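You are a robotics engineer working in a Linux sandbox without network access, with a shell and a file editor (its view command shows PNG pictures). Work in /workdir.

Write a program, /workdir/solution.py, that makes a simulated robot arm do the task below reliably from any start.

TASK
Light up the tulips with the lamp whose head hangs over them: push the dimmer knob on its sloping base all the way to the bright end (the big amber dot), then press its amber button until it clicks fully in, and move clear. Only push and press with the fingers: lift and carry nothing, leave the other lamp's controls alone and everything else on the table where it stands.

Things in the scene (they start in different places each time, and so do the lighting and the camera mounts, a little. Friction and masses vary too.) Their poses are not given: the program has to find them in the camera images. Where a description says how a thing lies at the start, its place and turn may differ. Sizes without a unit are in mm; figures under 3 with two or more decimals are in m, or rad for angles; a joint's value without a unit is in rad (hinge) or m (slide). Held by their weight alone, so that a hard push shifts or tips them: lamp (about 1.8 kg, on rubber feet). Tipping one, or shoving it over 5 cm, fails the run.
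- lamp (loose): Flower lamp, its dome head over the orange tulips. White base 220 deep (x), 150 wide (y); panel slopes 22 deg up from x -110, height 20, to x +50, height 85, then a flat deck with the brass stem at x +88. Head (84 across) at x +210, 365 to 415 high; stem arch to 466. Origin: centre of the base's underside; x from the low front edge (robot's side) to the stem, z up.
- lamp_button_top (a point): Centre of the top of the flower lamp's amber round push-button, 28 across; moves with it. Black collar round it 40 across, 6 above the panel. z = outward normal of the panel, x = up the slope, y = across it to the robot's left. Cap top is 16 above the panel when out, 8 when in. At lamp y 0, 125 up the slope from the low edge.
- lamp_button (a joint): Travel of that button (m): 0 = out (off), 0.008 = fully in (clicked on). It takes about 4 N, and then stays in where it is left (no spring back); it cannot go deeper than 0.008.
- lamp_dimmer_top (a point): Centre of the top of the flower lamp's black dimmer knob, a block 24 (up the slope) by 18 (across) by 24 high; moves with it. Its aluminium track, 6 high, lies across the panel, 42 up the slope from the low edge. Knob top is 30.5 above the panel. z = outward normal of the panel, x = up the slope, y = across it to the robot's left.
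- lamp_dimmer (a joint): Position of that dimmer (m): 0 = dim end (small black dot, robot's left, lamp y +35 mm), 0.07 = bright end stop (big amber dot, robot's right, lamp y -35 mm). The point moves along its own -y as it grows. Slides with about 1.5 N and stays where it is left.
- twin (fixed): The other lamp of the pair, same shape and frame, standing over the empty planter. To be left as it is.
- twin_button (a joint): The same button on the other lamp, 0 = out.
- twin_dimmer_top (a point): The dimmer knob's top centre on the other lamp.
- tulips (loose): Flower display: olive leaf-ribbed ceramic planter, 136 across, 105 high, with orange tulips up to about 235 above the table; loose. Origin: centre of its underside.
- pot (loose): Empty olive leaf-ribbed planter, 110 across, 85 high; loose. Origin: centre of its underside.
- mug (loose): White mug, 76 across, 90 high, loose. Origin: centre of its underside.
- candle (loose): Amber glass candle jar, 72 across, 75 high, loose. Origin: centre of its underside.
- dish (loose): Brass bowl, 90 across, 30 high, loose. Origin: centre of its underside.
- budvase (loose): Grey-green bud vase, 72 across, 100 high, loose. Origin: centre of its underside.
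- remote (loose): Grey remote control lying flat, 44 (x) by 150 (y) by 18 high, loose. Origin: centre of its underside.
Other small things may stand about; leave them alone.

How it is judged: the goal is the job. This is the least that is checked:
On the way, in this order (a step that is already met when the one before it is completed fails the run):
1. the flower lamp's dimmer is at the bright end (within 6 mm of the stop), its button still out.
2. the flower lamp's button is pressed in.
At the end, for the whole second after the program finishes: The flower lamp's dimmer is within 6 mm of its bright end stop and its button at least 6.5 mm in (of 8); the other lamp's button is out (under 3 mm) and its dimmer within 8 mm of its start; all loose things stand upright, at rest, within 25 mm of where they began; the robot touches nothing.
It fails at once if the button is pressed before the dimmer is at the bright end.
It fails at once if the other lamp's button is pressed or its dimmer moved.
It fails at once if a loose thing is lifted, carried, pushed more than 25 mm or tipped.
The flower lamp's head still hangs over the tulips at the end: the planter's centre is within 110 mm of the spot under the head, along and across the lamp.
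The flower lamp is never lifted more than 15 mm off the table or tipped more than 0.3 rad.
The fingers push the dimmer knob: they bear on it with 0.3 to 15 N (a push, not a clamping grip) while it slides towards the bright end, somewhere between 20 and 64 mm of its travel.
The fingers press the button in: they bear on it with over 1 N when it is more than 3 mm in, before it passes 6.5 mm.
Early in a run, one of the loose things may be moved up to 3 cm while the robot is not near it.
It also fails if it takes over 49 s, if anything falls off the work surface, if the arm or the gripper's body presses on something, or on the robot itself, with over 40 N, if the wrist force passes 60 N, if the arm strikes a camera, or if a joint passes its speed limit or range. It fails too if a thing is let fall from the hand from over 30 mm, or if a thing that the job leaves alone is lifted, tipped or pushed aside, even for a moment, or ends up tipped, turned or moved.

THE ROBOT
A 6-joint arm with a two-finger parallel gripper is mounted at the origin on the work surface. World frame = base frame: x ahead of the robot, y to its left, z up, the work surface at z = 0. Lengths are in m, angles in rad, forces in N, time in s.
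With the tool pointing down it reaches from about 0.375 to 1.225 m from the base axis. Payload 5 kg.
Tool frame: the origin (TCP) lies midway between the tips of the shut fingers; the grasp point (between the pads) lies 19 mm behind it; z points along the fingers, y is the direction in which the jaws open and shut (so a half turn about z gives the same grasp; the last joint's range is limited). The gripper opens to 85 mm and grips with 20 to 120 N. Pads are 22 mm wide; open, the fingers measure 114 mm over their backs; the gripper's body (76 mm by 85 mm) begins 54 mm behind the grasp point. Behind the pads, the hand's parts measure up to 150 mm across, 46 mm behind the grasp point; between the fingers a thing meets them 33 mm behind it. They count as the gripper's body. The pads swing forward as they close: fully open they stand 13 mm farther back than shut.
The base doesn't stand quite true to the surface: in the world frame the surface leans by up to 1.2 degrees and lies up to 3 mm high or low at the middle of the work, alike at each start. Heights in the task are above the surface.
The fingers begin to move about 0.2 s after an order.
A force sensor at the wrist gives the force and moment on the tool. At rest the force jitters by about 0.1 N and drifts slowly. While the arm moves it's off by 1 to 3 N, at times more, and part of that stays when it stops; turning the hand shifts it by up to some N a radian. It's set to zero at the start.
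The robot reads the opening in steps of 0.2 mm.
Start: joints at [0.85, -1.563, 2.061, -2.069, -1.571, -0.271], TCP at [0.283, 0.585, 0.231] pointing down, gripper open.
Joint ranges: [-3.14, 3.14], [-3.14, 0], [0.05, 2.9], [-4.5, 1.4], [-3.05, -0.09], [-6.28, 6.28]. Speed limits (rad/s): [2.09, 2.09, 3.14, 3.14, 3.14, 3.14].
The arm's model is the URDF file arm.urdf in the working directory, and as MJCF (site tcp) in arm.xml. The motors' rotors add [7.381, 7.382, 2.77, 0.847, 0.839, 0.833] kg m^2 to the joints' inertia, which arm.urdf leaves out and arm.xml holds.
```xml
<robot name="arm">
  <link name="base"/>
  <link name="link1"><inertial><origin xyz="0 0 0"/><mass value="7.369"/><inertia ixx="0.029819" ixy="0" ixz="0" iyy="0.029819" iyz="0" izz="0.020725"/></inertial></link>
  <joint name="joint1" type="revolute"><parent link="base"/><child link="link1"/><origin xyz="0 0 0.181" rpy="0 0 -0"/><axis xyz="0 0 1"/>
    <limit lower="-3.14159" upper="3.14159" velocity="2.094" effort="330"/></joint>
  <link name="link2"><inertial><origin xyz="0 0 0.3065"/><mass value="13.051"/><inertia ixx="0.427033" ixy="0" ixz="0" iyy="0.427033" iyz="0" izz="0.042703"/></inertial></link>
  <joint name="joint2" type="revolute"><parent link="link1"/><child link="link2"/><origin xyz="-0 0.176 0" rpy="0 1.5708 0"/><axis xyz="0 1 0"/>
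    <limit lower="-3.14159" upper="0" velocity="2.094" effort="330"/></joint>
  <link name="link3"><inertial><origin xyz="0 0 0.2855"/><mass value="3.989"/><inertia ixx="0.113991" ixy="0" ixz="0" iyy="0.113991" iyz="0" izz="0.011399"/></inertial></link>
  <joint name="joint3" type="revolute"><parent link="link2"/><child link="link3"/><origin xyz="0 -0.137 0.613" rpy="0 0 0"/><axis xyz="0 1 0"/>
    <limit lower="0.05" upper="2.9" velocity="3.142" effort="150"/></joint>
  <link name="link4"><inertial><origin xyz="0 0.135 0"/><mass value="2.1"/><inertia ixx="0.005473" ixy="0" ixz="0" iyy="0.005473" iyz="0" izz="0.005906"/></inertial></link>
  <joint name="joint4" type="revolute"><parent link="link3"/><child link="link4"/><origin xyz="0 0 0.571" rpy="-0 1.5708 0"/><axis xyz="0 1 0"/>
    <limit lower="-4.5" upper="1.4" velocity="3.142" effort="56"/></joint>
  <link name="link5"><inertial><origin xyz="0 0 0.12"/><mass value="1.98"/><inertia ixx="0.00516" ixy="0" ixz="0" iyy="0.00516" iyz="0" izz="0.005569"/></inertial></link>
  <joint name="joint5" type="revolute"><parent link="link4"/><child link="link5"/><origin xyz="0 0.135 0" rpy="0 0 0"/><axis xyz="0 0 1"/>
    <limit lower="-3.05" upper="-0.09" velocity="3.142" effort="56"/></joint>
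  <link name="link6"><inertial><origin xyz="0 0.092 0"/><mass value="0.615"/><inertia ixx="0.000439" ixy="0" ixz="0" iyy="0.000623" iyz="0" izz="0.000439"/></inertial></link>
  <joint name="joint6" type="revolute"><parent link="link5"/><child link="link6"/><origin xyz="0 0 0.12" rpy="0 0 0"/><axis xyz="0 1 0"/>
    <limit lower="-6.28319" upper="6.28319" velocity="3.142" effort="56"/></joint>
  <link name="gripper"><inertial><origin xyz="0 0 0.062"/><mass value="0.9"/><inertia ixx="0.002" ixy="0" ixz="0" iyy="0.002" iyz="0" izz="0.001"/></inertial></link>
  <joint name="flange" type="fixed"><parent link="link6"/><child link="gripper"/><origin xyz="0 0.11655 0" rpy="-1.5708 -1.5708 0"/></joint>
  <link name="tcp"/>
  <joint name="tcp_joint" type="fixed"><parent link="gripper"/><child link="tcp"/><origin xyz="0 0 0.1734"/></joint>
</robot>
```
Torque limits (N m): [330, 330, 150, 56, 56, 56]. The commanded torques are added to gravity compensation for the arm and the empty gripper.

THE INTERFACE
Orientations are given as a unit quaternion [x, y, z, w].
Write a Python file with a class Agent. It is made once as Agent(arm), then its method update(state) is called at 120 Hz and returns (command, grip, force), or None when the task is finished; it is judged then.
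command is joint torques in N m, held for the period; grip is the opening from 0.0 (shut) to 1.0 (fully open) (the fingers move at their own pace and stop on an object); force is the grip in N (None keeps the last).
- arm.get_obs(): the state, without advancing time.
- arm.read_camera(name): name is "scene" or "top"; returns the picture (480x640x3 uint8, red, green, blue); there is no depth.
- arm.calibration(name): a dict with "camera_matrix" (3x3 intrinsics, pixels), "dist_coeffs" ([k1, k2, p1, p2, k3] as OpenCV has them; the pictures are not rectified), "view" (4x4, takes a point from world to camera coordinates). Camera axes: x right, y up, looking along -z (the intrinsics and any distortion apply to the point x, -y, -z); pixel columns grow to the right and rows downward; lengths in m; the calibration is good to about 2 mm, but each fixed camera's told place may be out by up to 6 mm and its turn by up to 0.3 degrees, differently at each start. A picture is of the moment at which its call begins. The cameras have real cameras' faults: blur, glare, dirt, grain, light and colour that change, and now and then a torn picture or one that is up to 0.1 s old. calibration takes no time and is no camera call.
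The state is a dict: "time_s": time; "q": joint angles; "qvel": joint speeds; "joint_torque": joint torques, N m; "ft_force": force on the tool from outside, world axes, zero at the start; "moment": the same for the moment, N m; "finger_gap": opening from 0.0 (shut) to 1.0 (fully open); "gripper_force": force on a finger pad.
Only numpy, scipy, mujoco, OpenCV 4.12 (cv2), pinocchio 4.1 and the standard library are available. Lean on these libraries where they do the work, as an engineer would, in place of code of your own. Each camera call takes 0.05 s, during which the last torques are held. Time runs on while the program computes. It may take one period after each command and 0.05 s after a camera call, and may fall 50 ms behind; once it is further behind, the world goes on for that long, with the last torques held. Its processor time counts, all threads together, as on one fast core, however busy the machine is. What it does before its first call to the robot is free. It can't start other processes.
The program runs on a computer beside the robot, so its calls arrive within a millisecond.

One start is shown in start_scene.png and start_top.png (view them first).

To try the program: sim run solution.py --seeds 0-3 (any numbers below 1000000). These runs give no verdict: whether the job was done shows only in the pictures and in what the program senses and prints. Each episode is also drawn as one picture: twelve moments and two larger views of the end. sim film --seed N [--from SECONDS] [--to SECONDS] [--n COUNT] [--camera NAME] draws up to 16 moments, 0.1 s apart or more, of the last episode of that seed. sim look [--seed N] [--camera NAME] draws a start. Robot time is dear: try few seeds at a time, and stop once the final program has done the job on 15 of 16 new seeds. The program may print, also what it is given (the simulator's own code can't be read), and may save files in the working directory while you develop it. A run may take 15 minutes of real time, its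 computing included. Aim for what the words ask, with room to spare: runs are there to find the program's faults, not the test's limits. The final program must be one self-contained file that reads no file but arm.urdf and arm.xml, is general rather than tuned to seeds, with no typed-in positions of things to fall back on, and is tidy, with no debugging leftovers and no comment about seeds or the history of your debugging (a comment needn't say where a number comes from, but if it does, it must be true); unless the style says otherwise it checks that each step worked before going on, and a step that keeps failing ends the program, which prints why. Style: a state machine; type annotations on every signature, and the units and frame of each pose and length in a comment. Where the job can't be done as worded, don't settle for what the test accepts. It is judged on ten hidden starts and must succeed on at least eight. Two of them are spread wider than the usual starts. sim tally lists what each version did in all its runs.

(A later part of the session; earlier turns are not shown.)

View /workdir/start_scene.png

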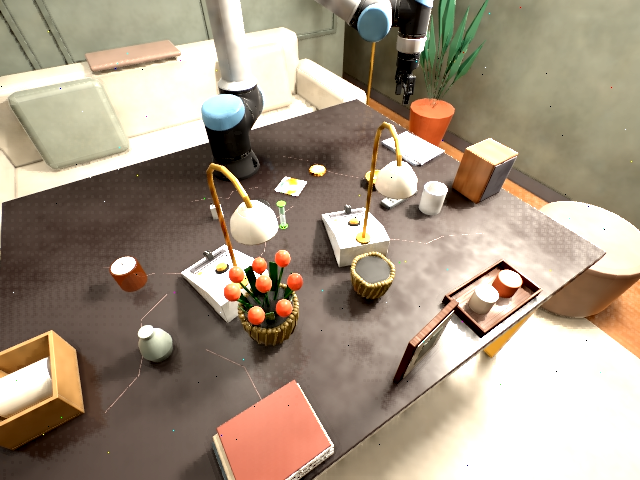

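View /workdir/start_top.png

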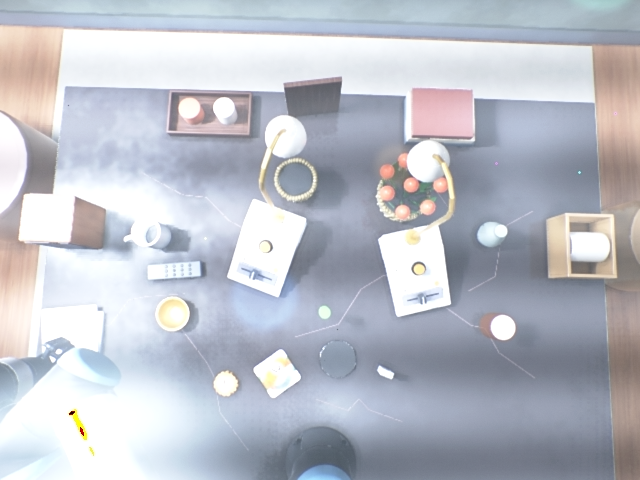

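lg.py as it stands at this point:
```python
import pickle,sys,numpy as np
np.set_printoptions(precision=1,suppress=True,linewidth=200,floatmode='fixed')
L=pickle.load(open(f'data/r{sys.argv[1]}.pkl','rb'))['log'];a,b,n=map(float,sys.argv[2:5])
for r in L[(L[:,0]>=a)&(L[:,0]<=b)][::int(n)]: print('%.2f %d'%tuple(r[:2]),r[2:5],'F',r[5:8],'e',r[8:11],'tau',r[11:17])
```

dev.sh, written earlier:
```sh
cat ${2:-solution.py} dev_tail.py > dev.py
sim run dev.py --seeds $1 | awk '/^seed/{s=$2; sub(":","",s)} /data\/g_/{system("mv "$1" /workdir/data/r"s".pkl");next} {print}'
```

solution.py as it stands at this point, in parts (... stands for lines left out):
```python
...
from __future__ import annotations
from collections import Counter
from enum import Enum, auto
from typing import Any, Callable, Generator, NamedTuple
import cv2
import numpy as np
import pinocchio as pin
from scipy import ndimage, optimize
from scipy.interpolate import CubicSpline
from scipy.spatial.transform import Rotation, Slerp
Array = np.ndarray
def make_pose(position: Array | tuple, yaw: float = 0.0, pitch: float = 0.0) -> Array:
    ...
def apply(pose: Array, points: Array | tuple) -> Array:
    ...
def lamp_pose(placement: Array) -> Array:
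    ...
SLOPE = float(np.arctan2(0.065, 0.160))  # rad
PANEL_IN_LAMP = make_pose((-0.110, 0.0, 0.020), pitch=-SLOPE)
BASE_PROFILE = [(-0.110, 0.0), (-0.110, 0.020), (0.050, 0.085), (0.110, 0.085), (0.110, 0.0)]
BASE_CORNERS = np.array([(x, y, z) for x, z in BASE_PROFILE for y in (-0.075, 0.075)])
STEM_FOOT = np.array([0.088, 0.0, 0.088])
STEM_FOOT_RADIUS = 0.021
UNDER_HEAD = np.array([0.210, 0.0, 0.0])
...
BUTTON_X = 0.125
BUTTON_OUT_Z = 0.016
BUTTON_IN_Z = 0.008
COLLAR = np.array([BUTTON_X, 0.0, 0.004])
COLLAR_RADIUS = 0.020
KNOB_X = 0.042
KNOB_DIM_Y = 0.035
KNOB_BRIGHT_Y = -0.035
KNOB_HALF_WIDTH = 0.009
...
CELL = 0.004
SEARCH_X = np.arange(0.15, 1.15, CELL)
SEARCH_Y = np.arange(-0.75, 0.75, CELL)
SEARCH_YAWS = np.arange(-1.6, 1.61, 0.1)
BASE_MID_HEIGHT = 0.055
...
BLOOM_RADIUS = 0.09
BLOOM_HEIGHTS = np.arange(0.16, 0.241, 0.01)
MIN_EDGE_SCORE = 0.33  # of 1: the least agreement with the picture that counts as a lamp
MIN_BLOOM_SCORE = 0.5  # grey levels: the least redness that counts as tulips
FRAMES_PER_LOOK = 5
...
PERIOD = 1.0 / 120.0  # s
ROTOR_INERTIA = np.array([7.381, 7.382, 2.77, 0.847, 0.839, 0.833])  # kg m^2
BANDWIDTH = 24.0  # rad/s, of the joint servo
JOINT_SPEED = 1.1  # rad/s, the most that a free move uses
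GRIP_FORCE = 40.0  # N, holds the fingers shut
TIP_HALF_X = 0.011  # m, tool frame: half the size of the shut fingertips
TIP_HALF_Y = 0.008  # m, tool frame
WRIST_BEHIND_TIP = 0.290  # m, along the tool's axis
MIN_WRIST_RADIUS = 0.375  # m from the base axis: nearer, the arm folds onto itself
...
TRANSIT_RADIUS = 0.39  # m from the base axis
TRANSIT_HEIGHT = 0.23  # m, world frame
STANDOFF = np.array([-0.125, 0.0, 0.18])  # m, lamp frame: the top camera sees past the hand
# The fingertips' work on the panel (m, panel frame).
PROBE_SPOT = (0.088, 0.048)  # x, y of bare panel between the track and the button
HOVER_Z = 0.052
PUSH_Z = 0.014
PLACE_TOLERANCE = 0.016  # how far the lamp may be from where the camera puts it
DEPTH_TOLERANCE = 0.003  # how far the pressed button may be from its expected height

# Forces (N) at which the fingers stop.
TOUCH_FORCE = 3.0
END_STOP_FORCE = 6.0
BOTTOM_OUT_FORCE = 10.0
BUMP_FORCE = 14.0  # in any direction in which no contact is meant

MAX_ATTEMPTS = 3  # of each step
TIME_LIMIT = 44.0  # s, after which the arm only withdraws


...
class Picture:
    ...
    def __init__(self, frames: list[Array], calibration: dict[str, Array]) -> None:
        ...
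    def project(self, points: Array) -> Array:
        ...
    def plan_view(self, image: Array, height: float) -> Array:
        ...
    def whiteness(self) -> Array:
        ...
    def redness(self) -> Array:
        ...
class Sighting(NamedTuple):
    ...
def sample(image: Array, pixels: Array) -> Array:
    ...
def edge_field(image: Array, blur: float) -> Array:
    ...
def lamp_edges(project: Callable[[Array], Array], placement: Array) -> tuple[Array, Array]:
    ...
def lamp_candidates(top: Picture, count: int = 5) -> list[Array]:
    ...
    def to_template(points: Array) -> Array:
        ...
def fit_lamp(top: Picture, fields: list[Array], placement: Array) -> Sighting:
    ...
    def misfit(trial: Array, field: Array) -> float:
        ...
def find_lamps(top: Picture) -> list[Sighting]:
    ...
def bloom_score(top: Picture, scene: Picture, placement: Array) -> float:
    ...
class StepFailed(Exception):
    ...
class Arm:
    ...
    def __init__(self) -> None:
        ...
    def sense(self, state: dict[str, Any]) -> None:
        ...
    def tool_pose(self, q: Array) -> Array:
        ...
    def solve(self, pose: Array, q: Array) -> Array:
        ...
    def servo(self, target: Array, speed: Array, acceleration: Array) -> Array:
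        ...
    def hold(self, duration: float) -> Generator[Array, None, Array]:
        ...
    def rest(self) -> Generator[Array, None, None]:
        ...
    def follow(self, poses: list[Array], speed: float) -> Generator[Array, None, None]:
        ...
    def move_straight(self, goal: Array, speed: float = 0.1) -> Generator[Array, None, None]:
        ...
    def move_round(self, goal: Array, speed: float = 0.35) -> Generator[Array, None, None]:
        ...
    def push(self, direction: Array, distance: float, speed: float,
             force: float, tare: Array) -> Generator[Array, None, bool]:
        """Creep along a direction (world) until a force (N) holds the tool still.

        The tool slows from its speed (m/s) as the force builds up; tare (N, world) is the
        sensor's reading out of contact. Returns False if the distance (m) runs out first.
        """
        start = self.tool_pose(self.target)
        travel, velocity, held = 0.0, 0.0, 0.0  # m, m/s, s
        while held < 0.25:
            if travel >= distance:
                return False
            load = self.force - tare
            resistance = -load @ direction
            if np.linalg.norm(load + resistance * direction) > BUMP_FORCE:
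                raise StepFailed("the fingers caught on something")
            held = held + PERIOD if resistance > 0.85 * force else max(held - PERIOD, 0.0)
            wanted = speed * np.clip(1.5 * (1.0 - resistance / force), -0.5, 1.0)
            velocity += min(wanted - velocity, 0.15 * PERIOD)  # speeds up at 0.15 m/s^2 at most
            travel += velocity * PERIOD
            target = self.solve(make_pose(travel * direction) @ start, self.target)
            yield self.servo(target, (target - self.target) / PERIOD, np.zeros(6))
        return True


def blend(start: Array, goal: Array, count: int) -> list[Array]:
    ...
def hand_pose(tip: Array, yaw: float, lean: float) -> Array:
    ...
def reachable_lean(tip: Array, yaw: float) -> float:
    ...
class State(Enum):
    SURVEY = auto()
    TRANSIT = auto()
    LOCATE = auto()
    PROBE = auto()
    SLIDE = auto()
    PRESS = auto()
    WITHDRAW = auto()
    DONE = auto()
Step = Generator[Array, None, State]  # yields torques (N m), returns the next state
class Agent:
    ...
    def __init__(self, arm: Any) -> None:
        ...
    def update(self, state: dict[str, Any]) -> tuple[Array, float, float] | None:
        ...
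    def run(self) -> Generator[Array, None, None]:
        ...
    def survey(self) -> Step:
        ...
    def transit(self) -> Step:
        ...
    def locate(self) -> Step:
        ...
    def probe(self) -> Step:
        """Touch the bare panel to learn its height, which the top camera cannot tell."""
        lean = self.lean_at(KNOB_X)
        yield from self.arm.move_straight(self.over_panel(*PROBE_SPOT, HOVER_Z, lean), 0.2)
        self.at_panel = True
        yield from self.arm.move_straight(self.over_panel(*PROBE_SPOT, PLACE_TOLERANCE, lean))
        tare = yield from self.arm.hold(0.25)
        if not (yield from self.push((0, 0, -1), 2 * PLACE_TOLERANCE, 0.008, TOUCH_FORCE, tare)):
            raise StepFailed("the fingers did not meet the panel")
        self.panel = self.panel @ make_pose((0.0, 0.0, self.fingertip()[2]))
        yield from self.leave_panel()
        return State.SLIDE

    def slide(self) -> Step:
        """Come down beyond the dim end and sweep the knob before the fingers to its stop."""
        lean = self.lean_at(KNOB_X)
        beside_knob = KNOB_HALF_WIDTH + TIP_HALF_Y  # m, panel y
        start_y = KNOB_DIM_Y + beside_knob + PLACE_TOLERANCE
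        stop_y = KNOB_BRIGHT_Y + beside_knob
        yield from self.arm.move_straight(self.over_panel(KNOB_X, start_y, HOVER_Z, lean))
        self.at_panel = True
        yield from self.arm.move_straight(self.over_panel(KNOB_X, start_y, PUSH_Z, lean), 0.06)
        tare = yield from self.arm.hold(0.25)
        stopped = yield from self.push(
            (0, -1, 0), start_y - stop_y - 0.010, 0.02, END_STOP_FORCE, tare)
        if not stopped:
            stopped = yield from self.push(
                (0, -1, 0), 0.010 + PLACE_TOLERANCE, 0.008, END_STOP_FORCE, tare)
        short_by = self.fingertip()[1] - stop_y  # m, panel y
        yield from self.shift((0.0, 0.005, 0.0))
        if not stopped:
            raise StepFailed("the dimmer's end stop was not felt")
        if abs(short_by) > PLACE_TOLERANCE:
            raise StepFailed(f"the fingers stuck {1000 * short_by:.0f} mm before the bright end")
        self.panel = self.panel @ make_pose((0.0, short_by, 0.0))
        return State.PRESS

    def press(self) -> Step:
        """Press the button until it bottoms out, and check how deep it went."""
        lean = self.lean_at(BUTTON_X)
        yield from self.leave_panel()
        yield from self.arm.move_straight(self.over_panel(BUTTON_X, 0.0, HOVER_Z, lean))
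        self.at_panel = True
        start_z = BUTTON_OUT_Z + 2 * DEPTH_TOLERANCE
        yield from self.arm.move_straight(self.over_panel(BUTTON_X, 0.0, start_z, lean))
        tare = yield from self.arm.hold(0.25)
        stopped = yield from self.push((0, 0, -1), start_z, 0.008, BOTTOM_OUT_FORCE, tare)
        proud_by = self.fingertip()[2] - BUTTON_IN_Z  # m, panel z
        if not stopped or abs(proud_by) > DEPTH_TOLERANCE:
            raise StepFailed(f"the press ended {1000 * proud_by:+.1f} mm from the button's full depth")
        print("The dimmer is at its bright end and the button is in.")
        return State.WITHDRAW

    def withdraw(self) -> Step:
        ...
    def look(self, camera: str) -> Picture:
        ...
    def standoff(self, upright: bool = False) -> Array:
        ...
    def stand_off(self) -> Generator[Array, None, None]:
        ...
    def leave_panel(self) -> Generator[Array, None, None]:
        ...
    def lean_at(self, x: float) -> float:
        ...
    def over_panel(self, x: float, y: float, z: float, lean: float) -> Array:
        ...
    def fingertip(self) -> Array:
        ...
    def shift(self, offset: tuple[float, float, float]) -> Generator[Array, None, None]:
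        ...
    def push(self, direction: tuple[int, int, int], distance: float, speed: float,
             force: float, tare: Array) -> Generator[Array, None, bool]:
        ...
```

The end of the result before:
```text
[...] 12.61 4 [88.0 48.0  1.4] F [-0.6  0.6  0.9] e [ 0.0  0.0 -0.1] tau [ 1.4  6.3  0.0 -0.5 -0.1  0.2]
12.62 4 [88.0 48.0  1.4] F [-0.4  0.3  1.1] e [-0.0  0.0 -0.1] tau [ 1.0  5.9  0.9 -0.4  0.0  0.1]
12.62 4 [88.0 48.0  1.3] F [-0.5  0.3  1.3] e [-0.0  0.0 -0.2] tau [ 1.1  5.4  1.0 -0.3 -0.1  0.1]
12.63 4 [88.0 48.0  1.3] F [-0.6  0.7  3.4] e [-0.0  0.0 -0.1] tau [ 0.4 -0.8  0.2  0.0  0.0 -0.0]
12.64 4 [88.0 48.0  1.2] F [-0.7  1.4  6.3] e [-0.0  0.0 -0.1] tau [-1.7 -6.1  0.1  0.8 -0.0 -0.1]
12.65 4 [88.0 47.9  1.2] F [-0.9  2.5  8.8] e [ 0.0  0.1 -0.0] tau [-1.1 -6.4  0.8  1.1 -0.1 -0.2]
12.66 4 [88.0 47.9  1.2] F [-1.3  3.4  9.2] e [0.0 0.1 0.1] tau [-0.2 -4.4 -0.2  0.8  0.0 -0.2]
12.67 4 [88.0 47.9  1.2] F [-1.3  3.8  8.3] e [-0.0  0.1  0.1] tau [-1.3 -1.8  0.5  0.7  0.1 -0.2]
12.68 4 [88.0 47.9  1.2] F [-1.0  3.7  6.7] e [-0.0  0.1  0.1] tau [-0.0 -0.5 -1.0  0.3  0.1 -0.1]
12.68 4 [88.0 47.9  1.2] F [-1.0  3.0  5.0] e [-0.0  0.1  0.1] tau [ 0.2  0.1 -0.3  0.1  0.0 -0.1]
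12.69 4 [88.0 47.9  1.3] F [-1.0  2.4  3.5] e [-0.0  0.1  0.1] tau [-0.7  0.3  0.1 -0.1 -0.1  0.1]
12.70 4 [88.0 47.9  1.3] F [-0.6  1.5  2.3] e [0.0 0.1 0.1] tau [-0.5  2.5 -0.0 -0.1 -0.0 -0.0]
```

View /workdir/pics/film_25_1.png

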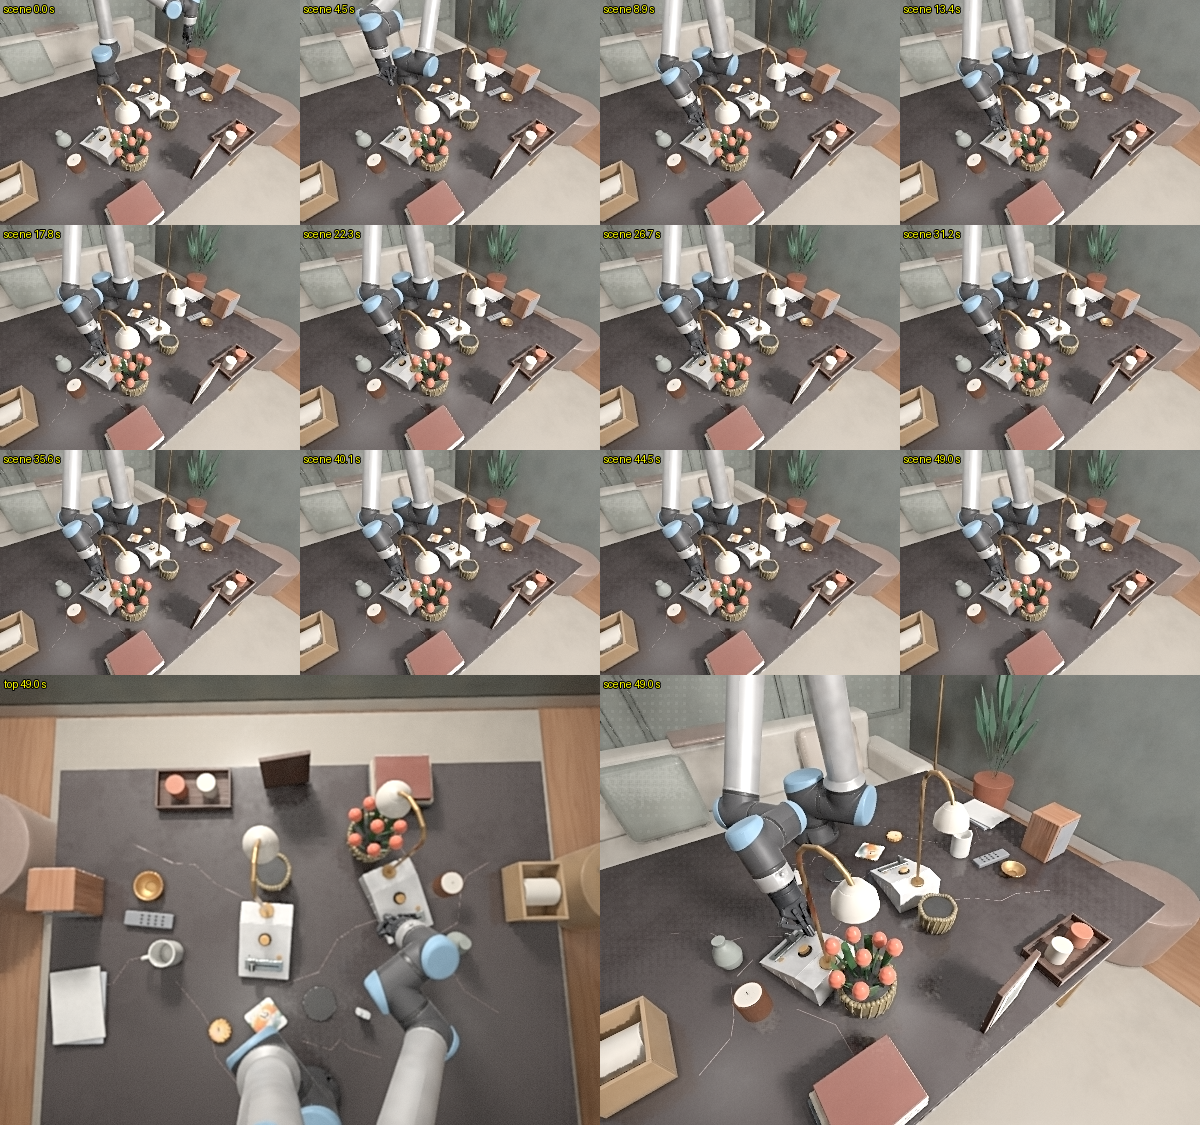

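```bash
cd /workdir; python - <<'E'
s=open('solution.py').read()
a=s.index('        """Creep along a direction');b=s.index('def blend')
s=s[:a]+'''        """Creep along a direction (world) at a speed (m/s) until a lasting force (N) resists.

        tare (N, world) is the sensor's reading out of contact.
        Returns False if the distance (m) runs out first.
        """
        start = self.tool_pose(self.target)
        travel, velocity = 0.0, 0.0  # m, m/s
        while travel < distance:
            braking_limit = np.sqrt(2 * CREEP_ACCELERATION * (distance - travel))
            velocity = min(velocity + CREEP_ACCELERATION * PERIOD, speed, braking_limit)
            travel += velocity * PERIOD
            target = self.solve(make_pose(travel * direction) @ start, self.target)
            yield self.servo(target, (target - self.target) / PERIOD, np.zeros(6))
            load = tare - self.force
            if np.linalg.norm(np.cross(load, direction)) > BUMP_FORCE:
                raise StepFailed("the fingers caught on something")
            if load @ direction > force:
                load = tare - (yield from self.hold(0.2))
                if load @ direction > 0.75 * force:
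                    return True
                velocity = 0.0
        return False


'''+s[b:]
s=s.replace("0.008, TOUCH","FEEL_SPEED, TOUCH").replace("0.008, END","FEEL_SPEED, END").replace("0.008, BOTTOM","FEEL_SPEED, BOTTOM").replace("0.02, END","SWEEP_SPEED, END")
s=s.replace("# Forces (N) at","""# The lamp is hard and the arm heavy, so hard stops are met slowly.
FEEL_SPEED = 0.004  # m/s
SWEEP_SPEED = 0.025  # m/s
CREEP_ACCELERATION = 0.1  # m/s^2

# Forces (N) at""").replace("TOUCH_FORCE = 3.0","TOUCH_FORCE = 2.5").replace("END_STOP_FORCE = 6.0","END_STOP_FORCE = 4.5").replace("OUT_FORCE = 10.0","OUT_FORCE = 9.0")
open('solution.py','w').write(s)
E
bash dev.sh 1;  python lg.py 1 12 40 10 | cut -d t -f1
```

```text
seed 1: ran (33.86 s, 1.24 s of it while the program computed)
  peaks (forces smoothed over 0.04 s; joint_speed as a share of its limit): {'wrist_N': 12.3, 'joint_speed': 0.53}
  printed:
    0.0 SURVEY [0. 0. 0.] corr [ 94.4   0.  -59.9] tip [282.3 585.  230.5] lean 0.00
    1.0 TRANSIT [ 0.5817 -0.2764  0.4036] corr [-300.7  482.6  100.6] tip [282.3 585.1 230.6] lean 0.00
    5.0 LOCATE [ 0.5817 -0.2764  0.4036] corr [-300.7  482.6  100.6] tip [ 319.9 -223.1  230. ] lean 0.00
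    7.1 PROBE [ 0.5817 -0.2764  0.4037] corr [0. 0. 0.] tip [ 46.4   0.  153.8] lean 0.39
    13.7 SLIDE [ 0.5817 -0.2764  0.4037] corr [-0.   0.   1.3] tip [88.  48.  51.9] lean 0.39
    22.9 PRESS [ 0.5817 -0.2764  0.4037] corr [ 0.  -3.5  1.3] tip [ 42.2 -13.5  14.1] lean 0.39
    The dimmer is at its bright end and the button is in.
    29.8 WITHDRAW [ 0.5817 -0.2764  0.4037] corr [ 0.  -3.5  1.3] tip [125.   -0.1   7.2] lean 0.39
    31.7 DONE [ 0.5817 -0.2764  0.4037] corr [ 0.  -3.5  1.3] tip [ 46.3   3.5 152.6] lean 0.39
    end shift [ 0.  0. -0.] 0.6425740008493329
seed 1 drawn, picture: /workdir/pics/film_27_1.png
1 run
12.00 4 [88.0 48.0  3.7] F [-0.7 -0.4 -0.1] e [ 0.0 -0.0  0.0] 
12.08 4 [88.0 48.0  3.4] F [-0.6 -0.2  0.1] e [ 0.0 -0.0  0.0] 
12.17 4 [88.0 48.0  3.0] F [-0.7 -0.1  0.1] e [-0.0  0.0 -0.0] 
12.25 4 [88.0 48.0  2.7] F [-0.6  0.3  0.2] e [-0.0 -0.0 -0.0] 
12.33 4 [88.0 48.0  2.4] F [-0.6 -0.1  0.2] e [ 0.0  0.0 -0.0] 
12.42 4 [88.0 48.0  2.0] F [-0.7 -0.2  0.7] e [-0.0  0.0 -0.0] 
12.50 4 [88.0 48.0  1.7] F [-0.7  0.1  0.9] e [-0.0  0.0 -0.0] 
12.58 4 [88.0 48.0  1.4] F [-0.4  0.3  0.6] e [-0.0  0.0 -0.0] 
12.67 4 [88.0 47.9  1.2] F [-0.8  2.1  5.1] e [-0.0  0.1 -0.0] 
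12.75 4 [88.0 48.0  1.3] F [-0.9  1.0  2.9] e [-0.0  0.0 -0.0] 
12.83 4 [88.0 47.9 -0.0] F [-0.8  0.7  2.2] e [-0.0  0.1 -0.1] 
12.92 4 [88.0 48.0  0.5] F [-0.1  0.2  0.1] e [ 0.0 -0.0  0.0] 
13.00 4 [88.0 48.1  3.5] F [-0.8 -0.9  0.3] e [ 0.0 -0.1  0.1] 
13.08 4 [88.0 48.1  9.5] F [-0.6  1.2 -0.6] e [ 0.0 -0.1  0.1] 
13.17 4 [88.0 48.0 18.1] F [-0.0  1.0  0.6] e [-0.0 -0.0  0.0] 
13.25 4 [88.0 48.0 27.9] F [ 1.0  0.9 -0.1] e [ 0.0 -0.0  0.0] 
13.33 4 [88.0 48.0 37.4] F [0.1 0.1 0.0] e [-0.0 -0.0  0.1] 
13.42 4 [88.0 48.0 45.1] F [-1.2 -0.1  0.5] e [-0.0  0.0 -0.0] 
13.50 4 [88.0 48.0 49.9] F [-0.9  0.6  0.9] e [-0.0  0.0 -0.0] 
13.58 4 [88.0 48.0 51.8] F [-1.0  0.2  0.4] e [ 0.0 -0.0 -0.0] 
13.67 5 [88.0 48.0 51.9] F [-0.6  0.0 -0.1] e [ 0.0 -0.0  0.0] 
13.75 5 [87.3 48.3 52.0] F [ 0.2 -0.3 -0.2] e [ 0.0 -0.0 -0.0] 
13.83 5 [84.2 49.6 52.0] F [ 0.2 -0.6 -0.8] e [-0.0  0.0 -0.0] 
13.92 5 [78.4 52.2 52.0] F [-0.4 -0.1  0.4] e [-0.0  0.0 -0.0] 
14.00 5 [70.3 55.7 51.9] F [-0.7 -0.4  0.1] e [ 0.0 -0.0  0.0] 
14.08 5 [61.5 59.6 52.0] F [-0.1 -0.4 -0.2] e [-0.0 -0.0  0.0] 
14.17 5 [53.2 63.2 52.0] F [0.2 0.2 1.5] e [-0.0 -0.0  0.0] 
14.25 5 [46.8 65.9 52.0] F [-1.1 -0.3  1.3] e [-0.0  0.0 -0.0] 
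14.33 5 [43.1 67.5 52.0] F [-1.5  0.4  0.5] e [ 0.0  0.0 -0.0] 
14.42 5 [42.0 68.0 52.0] F [-1.2  0.3  0.1] e [ 0.0  0.0 -0.0] 
14.50 5 [42.0 68.0 52.0] F [-1.1  0.3  0.1] e [ 0.0 -0.0 -0.0] 
14.58 5 [42.0 68.0 51.3] F [-0.7  0.7  0.3] e [ 0.0 -0.0 -0.0] 
14.67 5 [42.0 68.0 49.1] F [-0.6 -0.0  0.6] e [ 0.0  0.0 -0.0] 
14.75 5 [42.0 68.1 45.1] F [-0.6  0.0 -0.0] e [ 0.0 -0.1  0.0] 
14.83 5 [42.0 68.0 39.8] F [-0.4  0.3  0.3] e [-0.0  0.0 -0.0] 
14.92 5 [42.0 68.0 33.7] F [-0.5  0.5  0.3] e [-0.0  0.0 -0.0] 
15.00 5 [42.0 68.0 27.4] F [-0.2 -0.6  0.7] e [ 0.0 -0.0 -0.0] 
15.08 5 [42.0 68.0 21.8] F [-0.2 -0.4  0.2] e [-0.0  0.0 -0.0] 
15.17 5 [42.0 68.0 17.6] F [-1.1  0.1 -0.5] e [ 0.0 -0.0  0.0] 
15.25 5 [42.0 68.0 15.0] F [-0.9  0.5 -0.7] e [-0.0 -0.0 -0.0] 
15.33 5 [42.0 68.0 14.1] F [-0.9  0.1 -0.4] e [-0.0  0.0 -0.0] 
15.42 5 [42.0 68.0 14.0] F [-0.6  0.1 -0.1] e [ 0.0 -0.0  0.0] 
15.50 5 [42.0 68.0 14.0] F [-0.6 -0.1 -0.1] e [ 0.0 -0.0  0.0] 
15.58 5 [42.0 68.0 14.0] F [-1.0 -0.1 -0.0] e [0.0 0.0 0.0] 
15.67 5 [42.0 68.0 14.0] F [-0.9  0.4 -0.2] e [-0.0 -0.0 -0.0] 
15.75 5 [42.0 67.5 14.0] F [-0.9  0.8 -0.3] e [-0.0 -0.1 -0.0] 
15.83 5 [42.0 66.2 14.0] F [-1.0  0.3 -0.2] e [ 0.0 -0.2 -0.0] 
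15.92 5 [42.0 64.2 14.0] F [-0.6  0.4 -0.2] e [-0.0 -0.1  0.0] 
16.00 5 [42.0 62.0 14.0] F [-0.7 -0.5  0.4] e [0.0 0.1 0.0] 
16.08 5 [42.0 59.8 14.0] F [-1.2 -0.4  0.2] e [0.0 0.1 0.0] 
16.17 5 [42.0 57.8 14.0] F [-0.5  0.6  0.4] e [-0.0  0.1 -0.0] 
16.25 5 [42.0 55.8 14.0] F [-0.8  0.5 -0.0] e [ 0.0  0.0 -0.0] 
16.33 5 [42.0 53.7 14.0] F [-0.5  0.3  0.2] e [-0.0 -0.0 -0.0] 
16.42 5 [42.0 51.6 14.0] F [-0.8  0.2  0.1] e [-0.0  0.0 -0.0] 
16.50 5 [42.0 49.6 14.0] F [-1.0  0.0 -0.0] e [-0.0 -0.0 -0.0] 
16.58 5 [42.0 47.5 14.0] F [-0.9  0.1  0.0] e [0.0 0.0 0.0] 
16.67 5 [42.0 45.4 14.0] F [-1.0  0.0  0.2] e [ 0.0 -0.0  0.0] 
16.75 5 [42.0 43.3 14.0] F [-0.9  0.5  0.4] e [ 0.0 -0.0  0.0] 
16.83 5 [42.0 41.3 14.0] F [-0.7  0.4 -0.4] e [ 0.0 -0.0  0.0] 
16.92 5 [42.0 39.1 14.0] F [-0.3 -0.2  0.2] e [-0.0  0.0 -0.0] 
17.00 5 [42.0 37.0 14.0] F [-0.8  0.2  0.3] e [ 0.0  0.1 -0.0] 
17.08 5 [42.0 34.9 14.0] F [-0.9 -0.0 -0.2] e [-0.0  0.0 -0.0] 
17.17 5 [42.0 32.9 14.0] F [-0.1  0.8  0.1] e [-0.0  0.0 -0.0] 
17.25 5 [42.0 31.0 13.9] F [-0.9  1.9  1.3] e [ 0.0 -0.2  0.1] 
17.33 5 [42.0 28.9 13.9] F [-1.5  1.4  0.9] e [ 0.0 -0.2  0.1] 
17.42 5 [42.0 26.7 14.0] F [-1.3  1.6  1.0] e [-0.0 -0.1  0.0] 
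17.50 5 [41.9 24.7 13.9] F [-0.8  1.8  0.9] e [ 0.1 -0.1  0.1] 
17.58 5 [41.9 22.6 14.0] F [-1.2  2.0  0.9] e [ 0.1 -0.1  0.0] 
17.67 5 [41.9 20.5 14.0] F [-1.5  1.8  1.0] e [ 0.1 -0.1  0.0] 
17.75 5 [41.9 18.3 14.0] F [-1.4  2.2  1.4] e [ 0.1 -0.0  0.0] 
17.83 5 [41.9 16.2 14.0] F [-1.3  2.3  0.9] e [ 0.1  0.0 -0.0] 
17.92 5 [41.9 14.2 14.0] F [-1.7  2.1  1.0] e [ 0.1 -0.0  0.0] 
18.00 5 [41.9 12.0 14.0] F [-2.2  1.8  1.3] e [0.1 0.0 0.0] 
18.08 5 [41.9 10.0 14.0] F [-2.0  1.9  0.8] e [0.1 0.0 0.0] 
18.17 5 [41.9  7.9 14.0] F [-2.2  1.8  1.2] e [ 0.1 -0.0  0.0] 
18.25 5 [41.9  5.8 14.0] F [-1.7  1.5  1.3] e [ 0.1 -0.0  0.0] 
18.33 5 [42.0  3.8 14.0] F [-1.7  1.6  0.5] e [ 0.0 -0.1  0.0] 
18.42 5 [41.9  1.7 13.9] F [-2.3  1.4  0.8] e [ 0.1 -0.1  0.1] 
18.50 5 [42.0 -0.4 14.0] F [-2.7  2.2  0.8] e [ 0.0 -0.0 -0.0] 
18.58 5 [42.0 -2.5 14.0] F [-2.5  1.9  0.3] e [ 0.0 -0.1  0.0] 
18.67 5 [42.0 -4.6 14.0] F [-2.1  1.5  0.3] e [ 0.0 -0.0  0.0] 
18.75 5 [42.0 -6.5 14.0] F [-2.2  1.4  0.7] e [0.0 0.1 0.0] 
18.83 5 [42.0 -7.7 14.0] F [-2.2  1.5  0.7] e [0.0 0.1 0.0] 
18.92 5 [42.0 -8.2 14.0] F [-2.1  1.5  0.1] e [-0.0  0.2 -0.0] 
19.00 5 [42.1 -8.2 14.0] F [-2.1  1.6  0.1] e [-0.1 -0.1  0.0] 
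19.08 5 [42.1 -8.5 14.0] F [-2.0  1.4  0.2] e [-0.1 -0.2  0.0] 
19.17 5 [42.0 -8.9 14.0] F [-2.1  1.3  0.6] e [-0.0 -0.1 -0.0] 
19.25 5 [42.0 -9.3 14.0] F [-1.7  1.4  0.6] e [-0.0 -0.0  0.0] 
19.33 5 [42.0 -9.6 14.0] F [-1.5  1.4  0.2] e [-0.0 -0.0 -0.0] 
19.42 5 [ 42.0 -10.0  14.0] F [-1.5  1.4 -0.3] e [ 0.0  0.0 -0.0] 
19.50 5 [ 42.0 -10.2  14.0] F [-1.5  1.6  0.4] e [ 0.0 -0.1  0.0] 
19.58 5 [ 42.0 -10.6  14.0] F [-1.8  1.4  0.2] e [-0.0 -0.0  0.0] 
19.67 5 [ 42.0 -11.0  14.0] F [-2.1  1.8  0.5] e [-0.0  0.0 -0.0] 
19.75 5 [ 42.0 -11.3  14.0] F [-2.2  1.5  0.2] e [ 0.0  0.0 -0.0] 
19.83 5 [ 42.0 -11.7  14.0] F [-1.9  1.2  0.0] e [ 0.0  0.0 -0.0] 
19.92 5 [ 42.0 -12.0  14.0] F [-1.9  1.4  0.6] e [-0.0 -0.0  0.0] 
20.00 5 [ 42.0 -12.3  14.0] F [-1.8  1.7  0.0] e [0.0 0.0 0.0] 
20.08 5 [ 42.0 -12.6  14.0] F [-2.2  1.8  0.6] e [ 0.0 -0.0  0.0] 
20.17 5 [ 42.0 -12.9  14.0] F [-1.9  1.8  0.3] e [ 0.0 -0.0  0.0] 
20.25 5 [ 42.0 -13.3  14.0] F [-1.8  1.7  0.3] e [ 0.0  0.0 -0.0] 
20.33 5 [ 42.0 -13.6  14.0] F [-2.0  1.7  0.1] e [ 0.0 -0.0  0.0] 
20.42 5 [ 42.0 -14.0  14.0] F [-1.9  1.7 -0.2] e [ 0.0  0.0 -0.0] 
20.50 5 [ 42.0 -14.3  14.0] F [-1.9  1.8  0.3] e [-0.0  0.0 -0.0] 
20.58 5 [ 42.0 -14.7  14.0] F [-2.1  1.3  0.7] e [0.0 0.0 0.0] 
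20.67 5 [ 42.0 -15.0  14.0] F [-2.1  1.3  0.6] e [ 0.0  0.0 -0.0] 
20.75 5 [ 42.0 -15.3  14.0] F [-2.2  1.5  1.0] e [ 0.0 -0.0  0.0] 
20.83 5 [ 42.0 -15.6  14.0] F [-2.2  1.4  0.8] e [0.0 0.0 0.0] 
20.92 5 [ 42.0 -16.0  14.0] F [-2.5  1.3  0.7] e [ 0.0  0.0 -0.0] 
21.00 5 [ 42.0 -16.3  14.0] F [-2.1  1.6  0.8] e [ 0.0 -0.0  0.0] 
21.08 5 [ 42.0 -16.6  14.0] F [-2.2  1.5  0.7] e [ 0.0 -0.0 -0.0] 
21.17 5 [ 42.0 -17.0  14.0] F [-2.4  1.5  0.5] e [ 0.0 -0.0  0.0] 
21.25 5 [ 42.0 -17.3  14.0] F [-2.1  1.6  0.3] e [ 0.0  0.0 -0.0] 
21.33 5 [ 42.0 -17.6  14.0] F [-2.0  1.7  0.8] e [ 0.0 -0.0  0.0] 
21.42 5 [ 42.0 -17.9  14.0] F [-2.0  1.8  0.8] e [-0.0 -0.0  0.0] 
21.50 5 [ 42.0 -18.3  14.0] F [-2.1  1.9  0.7] e [ 0.0 -0.0  0.0] 
21.58 5 [ 42.0 -18.7  14.0] F [-2.0  1.6  0.5] e [-0.0  0.0 -0.0] 
21.67 5 [ 42.0 -19.0  14.0] F [-2.2  1.7  0.8] e [-0.0  0.0 -0.0] 
21.75 5 [ 42.0 -19.3  14.0] F [-2.1  1.6  0.8] e [ 0.0 -0.0  0.0] 
21.83 5 [ 42.0 -19.7  14.0] F [-1.7  1.7  0.5] e [-0.0  0.0 -0.0] 
21.92 5 [ 42.0 -20.0  14.0] F [-2.2  1.7  0.8] e [-0.0  0.0 -0.0] 
22.00 5 [ 42.0 -20.3  14.0] F [-2.3  1.8  0.7] e [-0.0 -0.0  0.0] 
22.08 5 [ 42.0 -20.6  14.0] F [-1.9  1.8  0.8] e [ 0.0 -0.0  0.0] 
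22.17 5 [ 42.0 -21.0  14.0] F [-2.0  1.9  0.5] e [-0.0  0.0 -0.0] 
22.25 5 [ 42.0 -21.3  14.0] F [-1.8  1.6  0.5] e [ 0.0  0.0 -0.0] 
22.33 5 [ 41.9 -21.5  13.9] F [-1.9  4.3  3.1] e [ 0.1 -0.2  0.1] 
22.42 5 [ 42.0 -21.4  13.9] F [-2.4  4.6  3.7] e [ 0.0 -0.3  0.1] 
22.50 5 [ 42.0 -21.4  13.9] F [-2.3  4.7  3.5] e [ 0.0 -0.3  0.1] 
22.58 5 [ 41.9 -21.5  13.9] F [-1.9  4.9  4.0] e [ 0.1 -0.2  0.1] 
22.67 5 [ 42.1 -21.0  14.1] F [-0.7 -0.5  0.6] e [-0.1  0.2 -0.1] 
22.75 5 [ 42.3 -19.4  14.3] F [-0.3 -0.4 -0.1] e [-0.3  0.6 -0.3] 
22.83 5 [ 42.3 -17.5  14.2] F [-0.3  0.6  0.2] e [-0.3  0.5 -0.2] 
22.92 6 [ 42.2 -13.5  14.1] F [-0.2  0.1  0.2] e [-0.2  0.3 -0.1] 
23.00 6 [ 42.1 -13.4  14.6] F [-0.4  0.4 -0.1] e [-0.1  0.2 -0.0] 
23.08 6 [ 42.1 -13.4  17.8] F [-0.2  0.7 -1.2] e [-0.1  0.1 -0.0] 
23.17 6 [ 42.0 -13.3  24.1] F [-0.4 -0.6 -0.9] e [-0.0  0.1 -0.0] 
23.25 6 [ 42.0 -13.2  32.5] F [-0.9  0.2  0.0] e [-0.0  0.0  0.0] 
23.33 6 [ 42.0 -13.2  41.0] F [-1.3  0.8  1.2] e [-0.0 -0.0  0.0] 
23.42 6 [ 42.0 -13.2  47.6] F [-0.6  0.6  0.7] e [-0.0 -0.0  0.0] 
23.50 6 [ 42.0 -13.2  51.1] F [-0.9 -0.1  0.5] e [ 0.0 -0.0 -0.0] 
23.58 6 [ 42.0 -13.2  51.9] F [-0.8  0.5  0.1] e [ 0.0 -0.0  0.0] 
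23.67 6 [ 42.1 -13.2  51.9] F [-1.2  0.2  0.2] e [ 0.0 -0.0 -0.0] 
23.75 6 [ 43.5 -13.0  52.0] F [-1.2 -0.0  0.1] e [ 0.0  0.0 -0.1] 
23.83 6 [ 47.1 -12.4  51.9] F [-1.2 -0.4 -0.1] e [ 0.0 -0.0 -0.0] 
23.92 6 [ 53.1 -11.4  51.9] F [-1.7 -0.5  0.4] e [ 0.0 -0.0 -0.0] 
24.00 6 [ 61.6 -10.1  52.0] F [-0.2  1.0 -0.3] e [-0.0  0.0 -0.0] 
24.08 6 [71.7 -8.5 51.9] F [-1.3  0.3  0.1] e [0.0 0.0 0.0] 
24.17 6 [82.9 -6.7 52.0] F [-0.8  0.3  1.0] e [-0.0  0.0 -0.0] 
24.25 6 [94.1 -5.0 52.0] F [ 0.1 -0.5  1.1] e [0.0 0.0 0.0] 
24.33 6 [104.4  -3.3  52.0] F [-0.5 -1.6  0.4] e [ 0.0 -0.0  0.0] 
24.42 6 [113.1  -1.9  52.0] F [-0.1 -0.1 -0.0] e [-0.0  0.0 -0.0] 
24.50 6 [119.4  -0.9  52.0] F [ 0.7 -0.5 -0.6] e [-0.0 -0.0  0.0] 
24.58 6 [123.3  -0.3  52.0] F [-0.2  0.4 -0.1] e [-0.0  0.0 -0.0] 
24.67 6 [124.8  -0.0  52.0] F [-0.3  0.6 -0.1] e [-0.0 -0.0  0.0] 
24.75 6 [125.0   0.0  52.0] F [-0.5  0.4 -0.1] e [-0.0 -0.0 -0.0] 
24.83 6 [125.0   0.0  51.4] F [-0.7  0.4  0.6] e [-0.0 -0.0 -0.0] 
24.92 6 [125.0   0.0  48.0] F [-0.7  0.7  0.5] e [ 0.0 -0.0 -0.0] 
25.00 6 [125.0   0.0  41.6] F [-0.1 -0.6  0.1] e [-0.0 -0.0 -0.0] 
25.08 6 [125.0   0.1  33.8] F [0.4 0.3 0.4] e [ 0.0 -0.1  0.1] 
25.17 6 [125.0   0.1  27.1] F [-0.1 -0.1 -0.2] e [ 0.0 -0.1  0.1] 
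25.25 6 [125.0   0.0  23.0] F [-0.5  0.3 -0.3] e [ 0.0 -0.0  0.0] 
25.33 6 [125.0  -0.0  22.0] F [-0.5  0.2 -0.1] e [-0.0  0.0 -0.0] 
25.42 6 [125.0  -0.0  22.0] F [-0.6  0.2  0.2] e [ 0.0  0.0 -0.0] 
25.50 6 [125.1  -0.0  22.0] F [-0.6  0.1  0.2] e [-0.1  0.0 -0.0] 
25.58 6 [125.0   0.0  22.0] F [-0.5  0.3  0.0] e [-0.0 -0.0  0.0] 
25.67 6 [125.0   0.0  21.8] F [-0.4  0.0  0.1] e [-0.0 -0.0 -0.1] 
25.75 6 [125.0  -0.0  21.5] F [-0.3  0.2 -0.2] e [-0.0  0.0 -0.0] 
25.83 6 [125.0  -0.0  21.2] F [-0.1  0.2  0.6] e [-0.0  0.0 -0.0] 
25.92 6 [125.0   0.0  20.8] F [-0.4  0.4  0.1] e [ 0.0 -0.0  0.0] 
26.00 6 [125.0   0.0  20.4] F [-0.5  0.3  0.2] e [ 0.0 -0.0  0.0] 
26.08 6 [125.0  -0.0  20.1] F [-0.4 -0.1  0.0] e [0.0 0.0 0.0] 
26.17 6 [125.0  -0.0  19.8] F [-0.7  0.1  0.2] e [ 0.0  0.0 -0.0] 
26.25 6 [125.0   0.0  19.5] F [-0.5  0.1 -0.2] e [ 0.0 -0.0 -0.0] 
26.33 6 [125.0  -0.0  19.1] F [-0.4  0.0 -0.2] e [-0.0  0.0 -0.0] 
26.42 6 [125.0   0.0  18.8] F [-0.9  0.1  0.0] e [-0.0 -0.0 -0.0] 
26.50 6 [125.0  -0.0  18.5] F [-1.0  0.1 -0.2] e [ 0.0  0.0 -0.0] 
26.58 6 [125.0   0.0  18.1] F [-0.8  0.2 -0.1] e [-0.0 -0.0  0.0] 
26.67 6 [125.0   0.0  17.8] F [-0.8 -0.1  0.3] e [-0.0 -0.0  0.0] 
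26.75 6 [125.0   0.0  17.5] F [-0.7 -0.0  0.4] e [-0.0 -0.0  0.0] 
26.83 6 [125.0  -0.0  17.2] F [-0.8  0.1  0.6] e [-0.0  0.0 -0.0] 
26.92 6 [125.0  -0.0  16.8] F [-0.6  0.1  0.3] e [ 0.0  0.0 -0.0] 
27.00 6 [125.0   0.0  16.5] F [-0.5  0.2  0.2] e [ 0.0 -0.0 -0.0] 
27.08 6 [125.0  -0.0  16.1] F [-0.7 -0.0  0.3] e [ 0.0  0.0 -0.0] 
27.17 6 [125.0  -0.0  15.8] F [-0.6 -0.0  0.0] e [-0.0  0.0 -0.0] 
27.25 6 [125.0   0.0  15.5] F [-0.8 -0.2  0.3] e [ 0.0 -0.0 -0.0] 
27.33 6 [125.0  -0.1  15.2] F [-1.2  1.4  3.9] e [ 0.0  0.1 -0.1] 
27.42 6 [125.0  -0.0  14.9] F [-1.3  1.7  3.9] e [ 0.0  0.0 -0.1] 
27.50 6 [125.0  -0.1  14.6] F [-1.6  1.4  4.2] e [ 0.0  0.1 -0.1] 
27.58 6 [125.0  -0.1  14.2] F [-1.7  1.8  4.0] e [ 0.0  0.1 -0.1] 
27.67 6 [125.0  -0.1  13.8] F [-1.2  1.1  4.2] e [ 0.0  0.1 -0.0] 
27.75 6 [125.0  -0.0  13.5] F [-1.8  1.5  4.2] e [-0.0  0.0 -0.0] 
27.83 6 [125.0  -0.1  13.2] F [-1.5  1.4  4.2] e [-0.0  0.1 -0.0] 
27.92 6 [125.0  -0.0  12.8] F [-1.8  1.3  3.9] e [0.0 0.0 0.0] 
28.00 6 [125.0  -0.1  12.5] F [-1.7  1.0  4.1] e [ 0.0  0.1 -0.0] 
28.08 6 [125.0  -0.0  12.1] F [-1.4  0.8  3.8] e [ 0.0  0.0 -0.0] 
28.17 6 [125.0  -0.0  11.8] F [-1.7  1.0  3.8] e [ 0.0  0.0 -0.0] 
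28.25 6 [124.9  -0.0  11.5] F [-2.0  0.5  3.8] e [ 0.1  0.0 -0.0] 
28.33 6 [124.9  -0.0  11.1] F [-1.9  0.6  3.9] e [ 0.1  0.0 -0.0] 
28.42 6 [125.0  -0.0  10.8] F [-2.4  0.2  4.0] e [0.0 0.0 0.0] 
28.50 6 [125.0  -0.1  10.5] F [-2.1  0.4  4.1] e [ 0.0  0.1 -0.0] 
28.58 6 [124.9  -0.0  10.1] F [-2.3  0.4  4.1] e [ 0.1  0.0 -0.0] 
28.67 6 [125.0  -0.0   9.8] F [-2.7  0.6  4.0] e [0.0 0.0 0.0] 
28.75 6 [124.9  -0.0   9.5] F [-2.6  0.4  4.2] e [ 0.1  0.0 -0.0] 
28.83 6 [124.9  -0.0   9.1] F [-2.7  0.5  3.9] e [0.1 0.0 0.0] 
28.92 6 [125.0  -0.0   8.8] F [-3.1  0.6  3.8] e [ 0.0  0.0 -0.0] 
29.00 6 [124.9  -0.0   8.4] F [-2.6  0.6  4.0] e [0.1 0.0 0.0] 
29.08 6 [124.9  -0.0   8.1] F [-2.8  0.4  3.8] e [ 0.1  0.0 -0.0] 
29.17 6 [124.9  -0.0   7.8] F [-2.9  0.6  4.0] e [ 0.1  0.0 -0.0] 
29.25 6 [124.9  -0.0   7.4] F [-3.2  0.7  3.8] e [0.1 0.0 0.0] 
29.33 6 [124.9  -0.1   7.2] F [-4.8  2.8 10.9] e [ 0.1  0.1 -0.0] 
29.42 6 [125.0  -0.0   7.3] F [-3.9  1.3  6.0] e [ 0.0  0.0 -0.1] 
29.50 6 [124.9  -0.1   7.3] F [-4.1  1.6  7.0] e [ 0.1  0.1 -0.1] 
29.58 6 [124.9  -0.1   7.2] F [-5.1  2.9 11.8] e [ 0.1  0.1 -0.1] 
29.67 6 [124.9  -0.1   7.2] F [-4.6  2.4 10.3] e [ 0.1  0.1 -0.1] 
29.75 6 [124.9  -0.1   7.2] F [-5.2  2.8 11.5] e [ 0.1  0.1 -0.1] 
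29.83 7 [124.9  -0.0   7.4] F [-2.8 -0.1  1.9] e [ 0.1  0.0 -0.0] 
29.92 7 [125.4   0.4   9.3] F [-1.0 -0.4 -0.4] e [-0.4 -0.4  0.3] 
30.00 7 [125.5   0.3  14.8] F [ 0.1 -0.2 -1.0] e [-0.5 -0.3  0.3] 
30.08 7 [125.4   0.2  22.9] F [-0.1  0.1 -0.6] e [-0.4 -0.2  0.2] 
30.17 7 [125.2   0.1  32.1] F [-1.1  0.5 -0.3] e [-0.2 -0.1  0.1] 
30.25 7 [125.1   0.0  40.9] F [-0.5  0.7  1.4] e [-0.1 -0.0  0.0] 
30.33 7 [125.1  -0.0  47.5] F [-0.0 -0.2  1.0] e [-0.1  0.0  0.0] 
30.42 7 [125.0   0.0  51.0] F [-0.1  0.2  0.1] e [-0.0 -0.0  0.1] 
30.50 7 [125.0   0.0  51.8] F [-0.1  0.2 -0.0] e [ 0.0 -0.0  0.1] 
30.58 7 [124.8   0.0  52.0] F [ 0.5  0.1 -0.6] e [ 0.0 -0.0  0.0] 
30.67 7 [122.9   0.2  54.5] F [ 0.2  0.8 -0.5] e [ 0.0 -0.1  0.1] 
30.75 7 [117.8   0.3  61.2] F [-1.2  0.3 -0.6] e [-0.0  0.0 -0.1] 
30.83 7 [109.2   0.7  72.2] F [-1.1 -0.6 -0.1] e [-0.1  0.0 -0.1] 
30.92 7 [97.9  1.2 86.7] F [ 0.4 -1.4 -1.4] e [-0.1  0.0 -0.0] 
31.00 7 [ 85.0   1.8 103.1] F [-1.3 -1.3  0.6] e [0.0 0.0 0.0] 
31.08 7 [ 72.3   2.3 119.4] F [-0.0 -0.7 -0.3] e [-0.0  0.0  0.0] 
31.17 7 [ 61.2   2.8 133.6] F [-1.1  0.2  1.2] e [-0.1  0.0  0.0] 
31.25 7 [ 52.9   3.2 144.1] F [-0.7  0.7  1.5] e [-0.0 -0.0  0.1] 
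31.33 7 [ 48.1   3.4 150.3] F [-1.5  0.4  1.1] e [ 0.0 -0.0  0.0] 
31.42 7 [ 46.4   3.5 152.4] F [-0.8  0.1  1.0] e [ 0.0 -0.1  0.0] 
31.50 7 [ 46.3   3.5 152.6] F [-0.6  0.0  0.7] e [ 0.0 -0.0  0.0] 
31.58 7 [ 46.3   3.5 152.6] F [-0.8  0.0  0.3] e [ 0.0 -0.0 -0.0] 
31.67 7 [ 46.3   3.5 152.6] F [-0.8  0.2  0.2] e [ 0.0 -0.0 -0.0]
```

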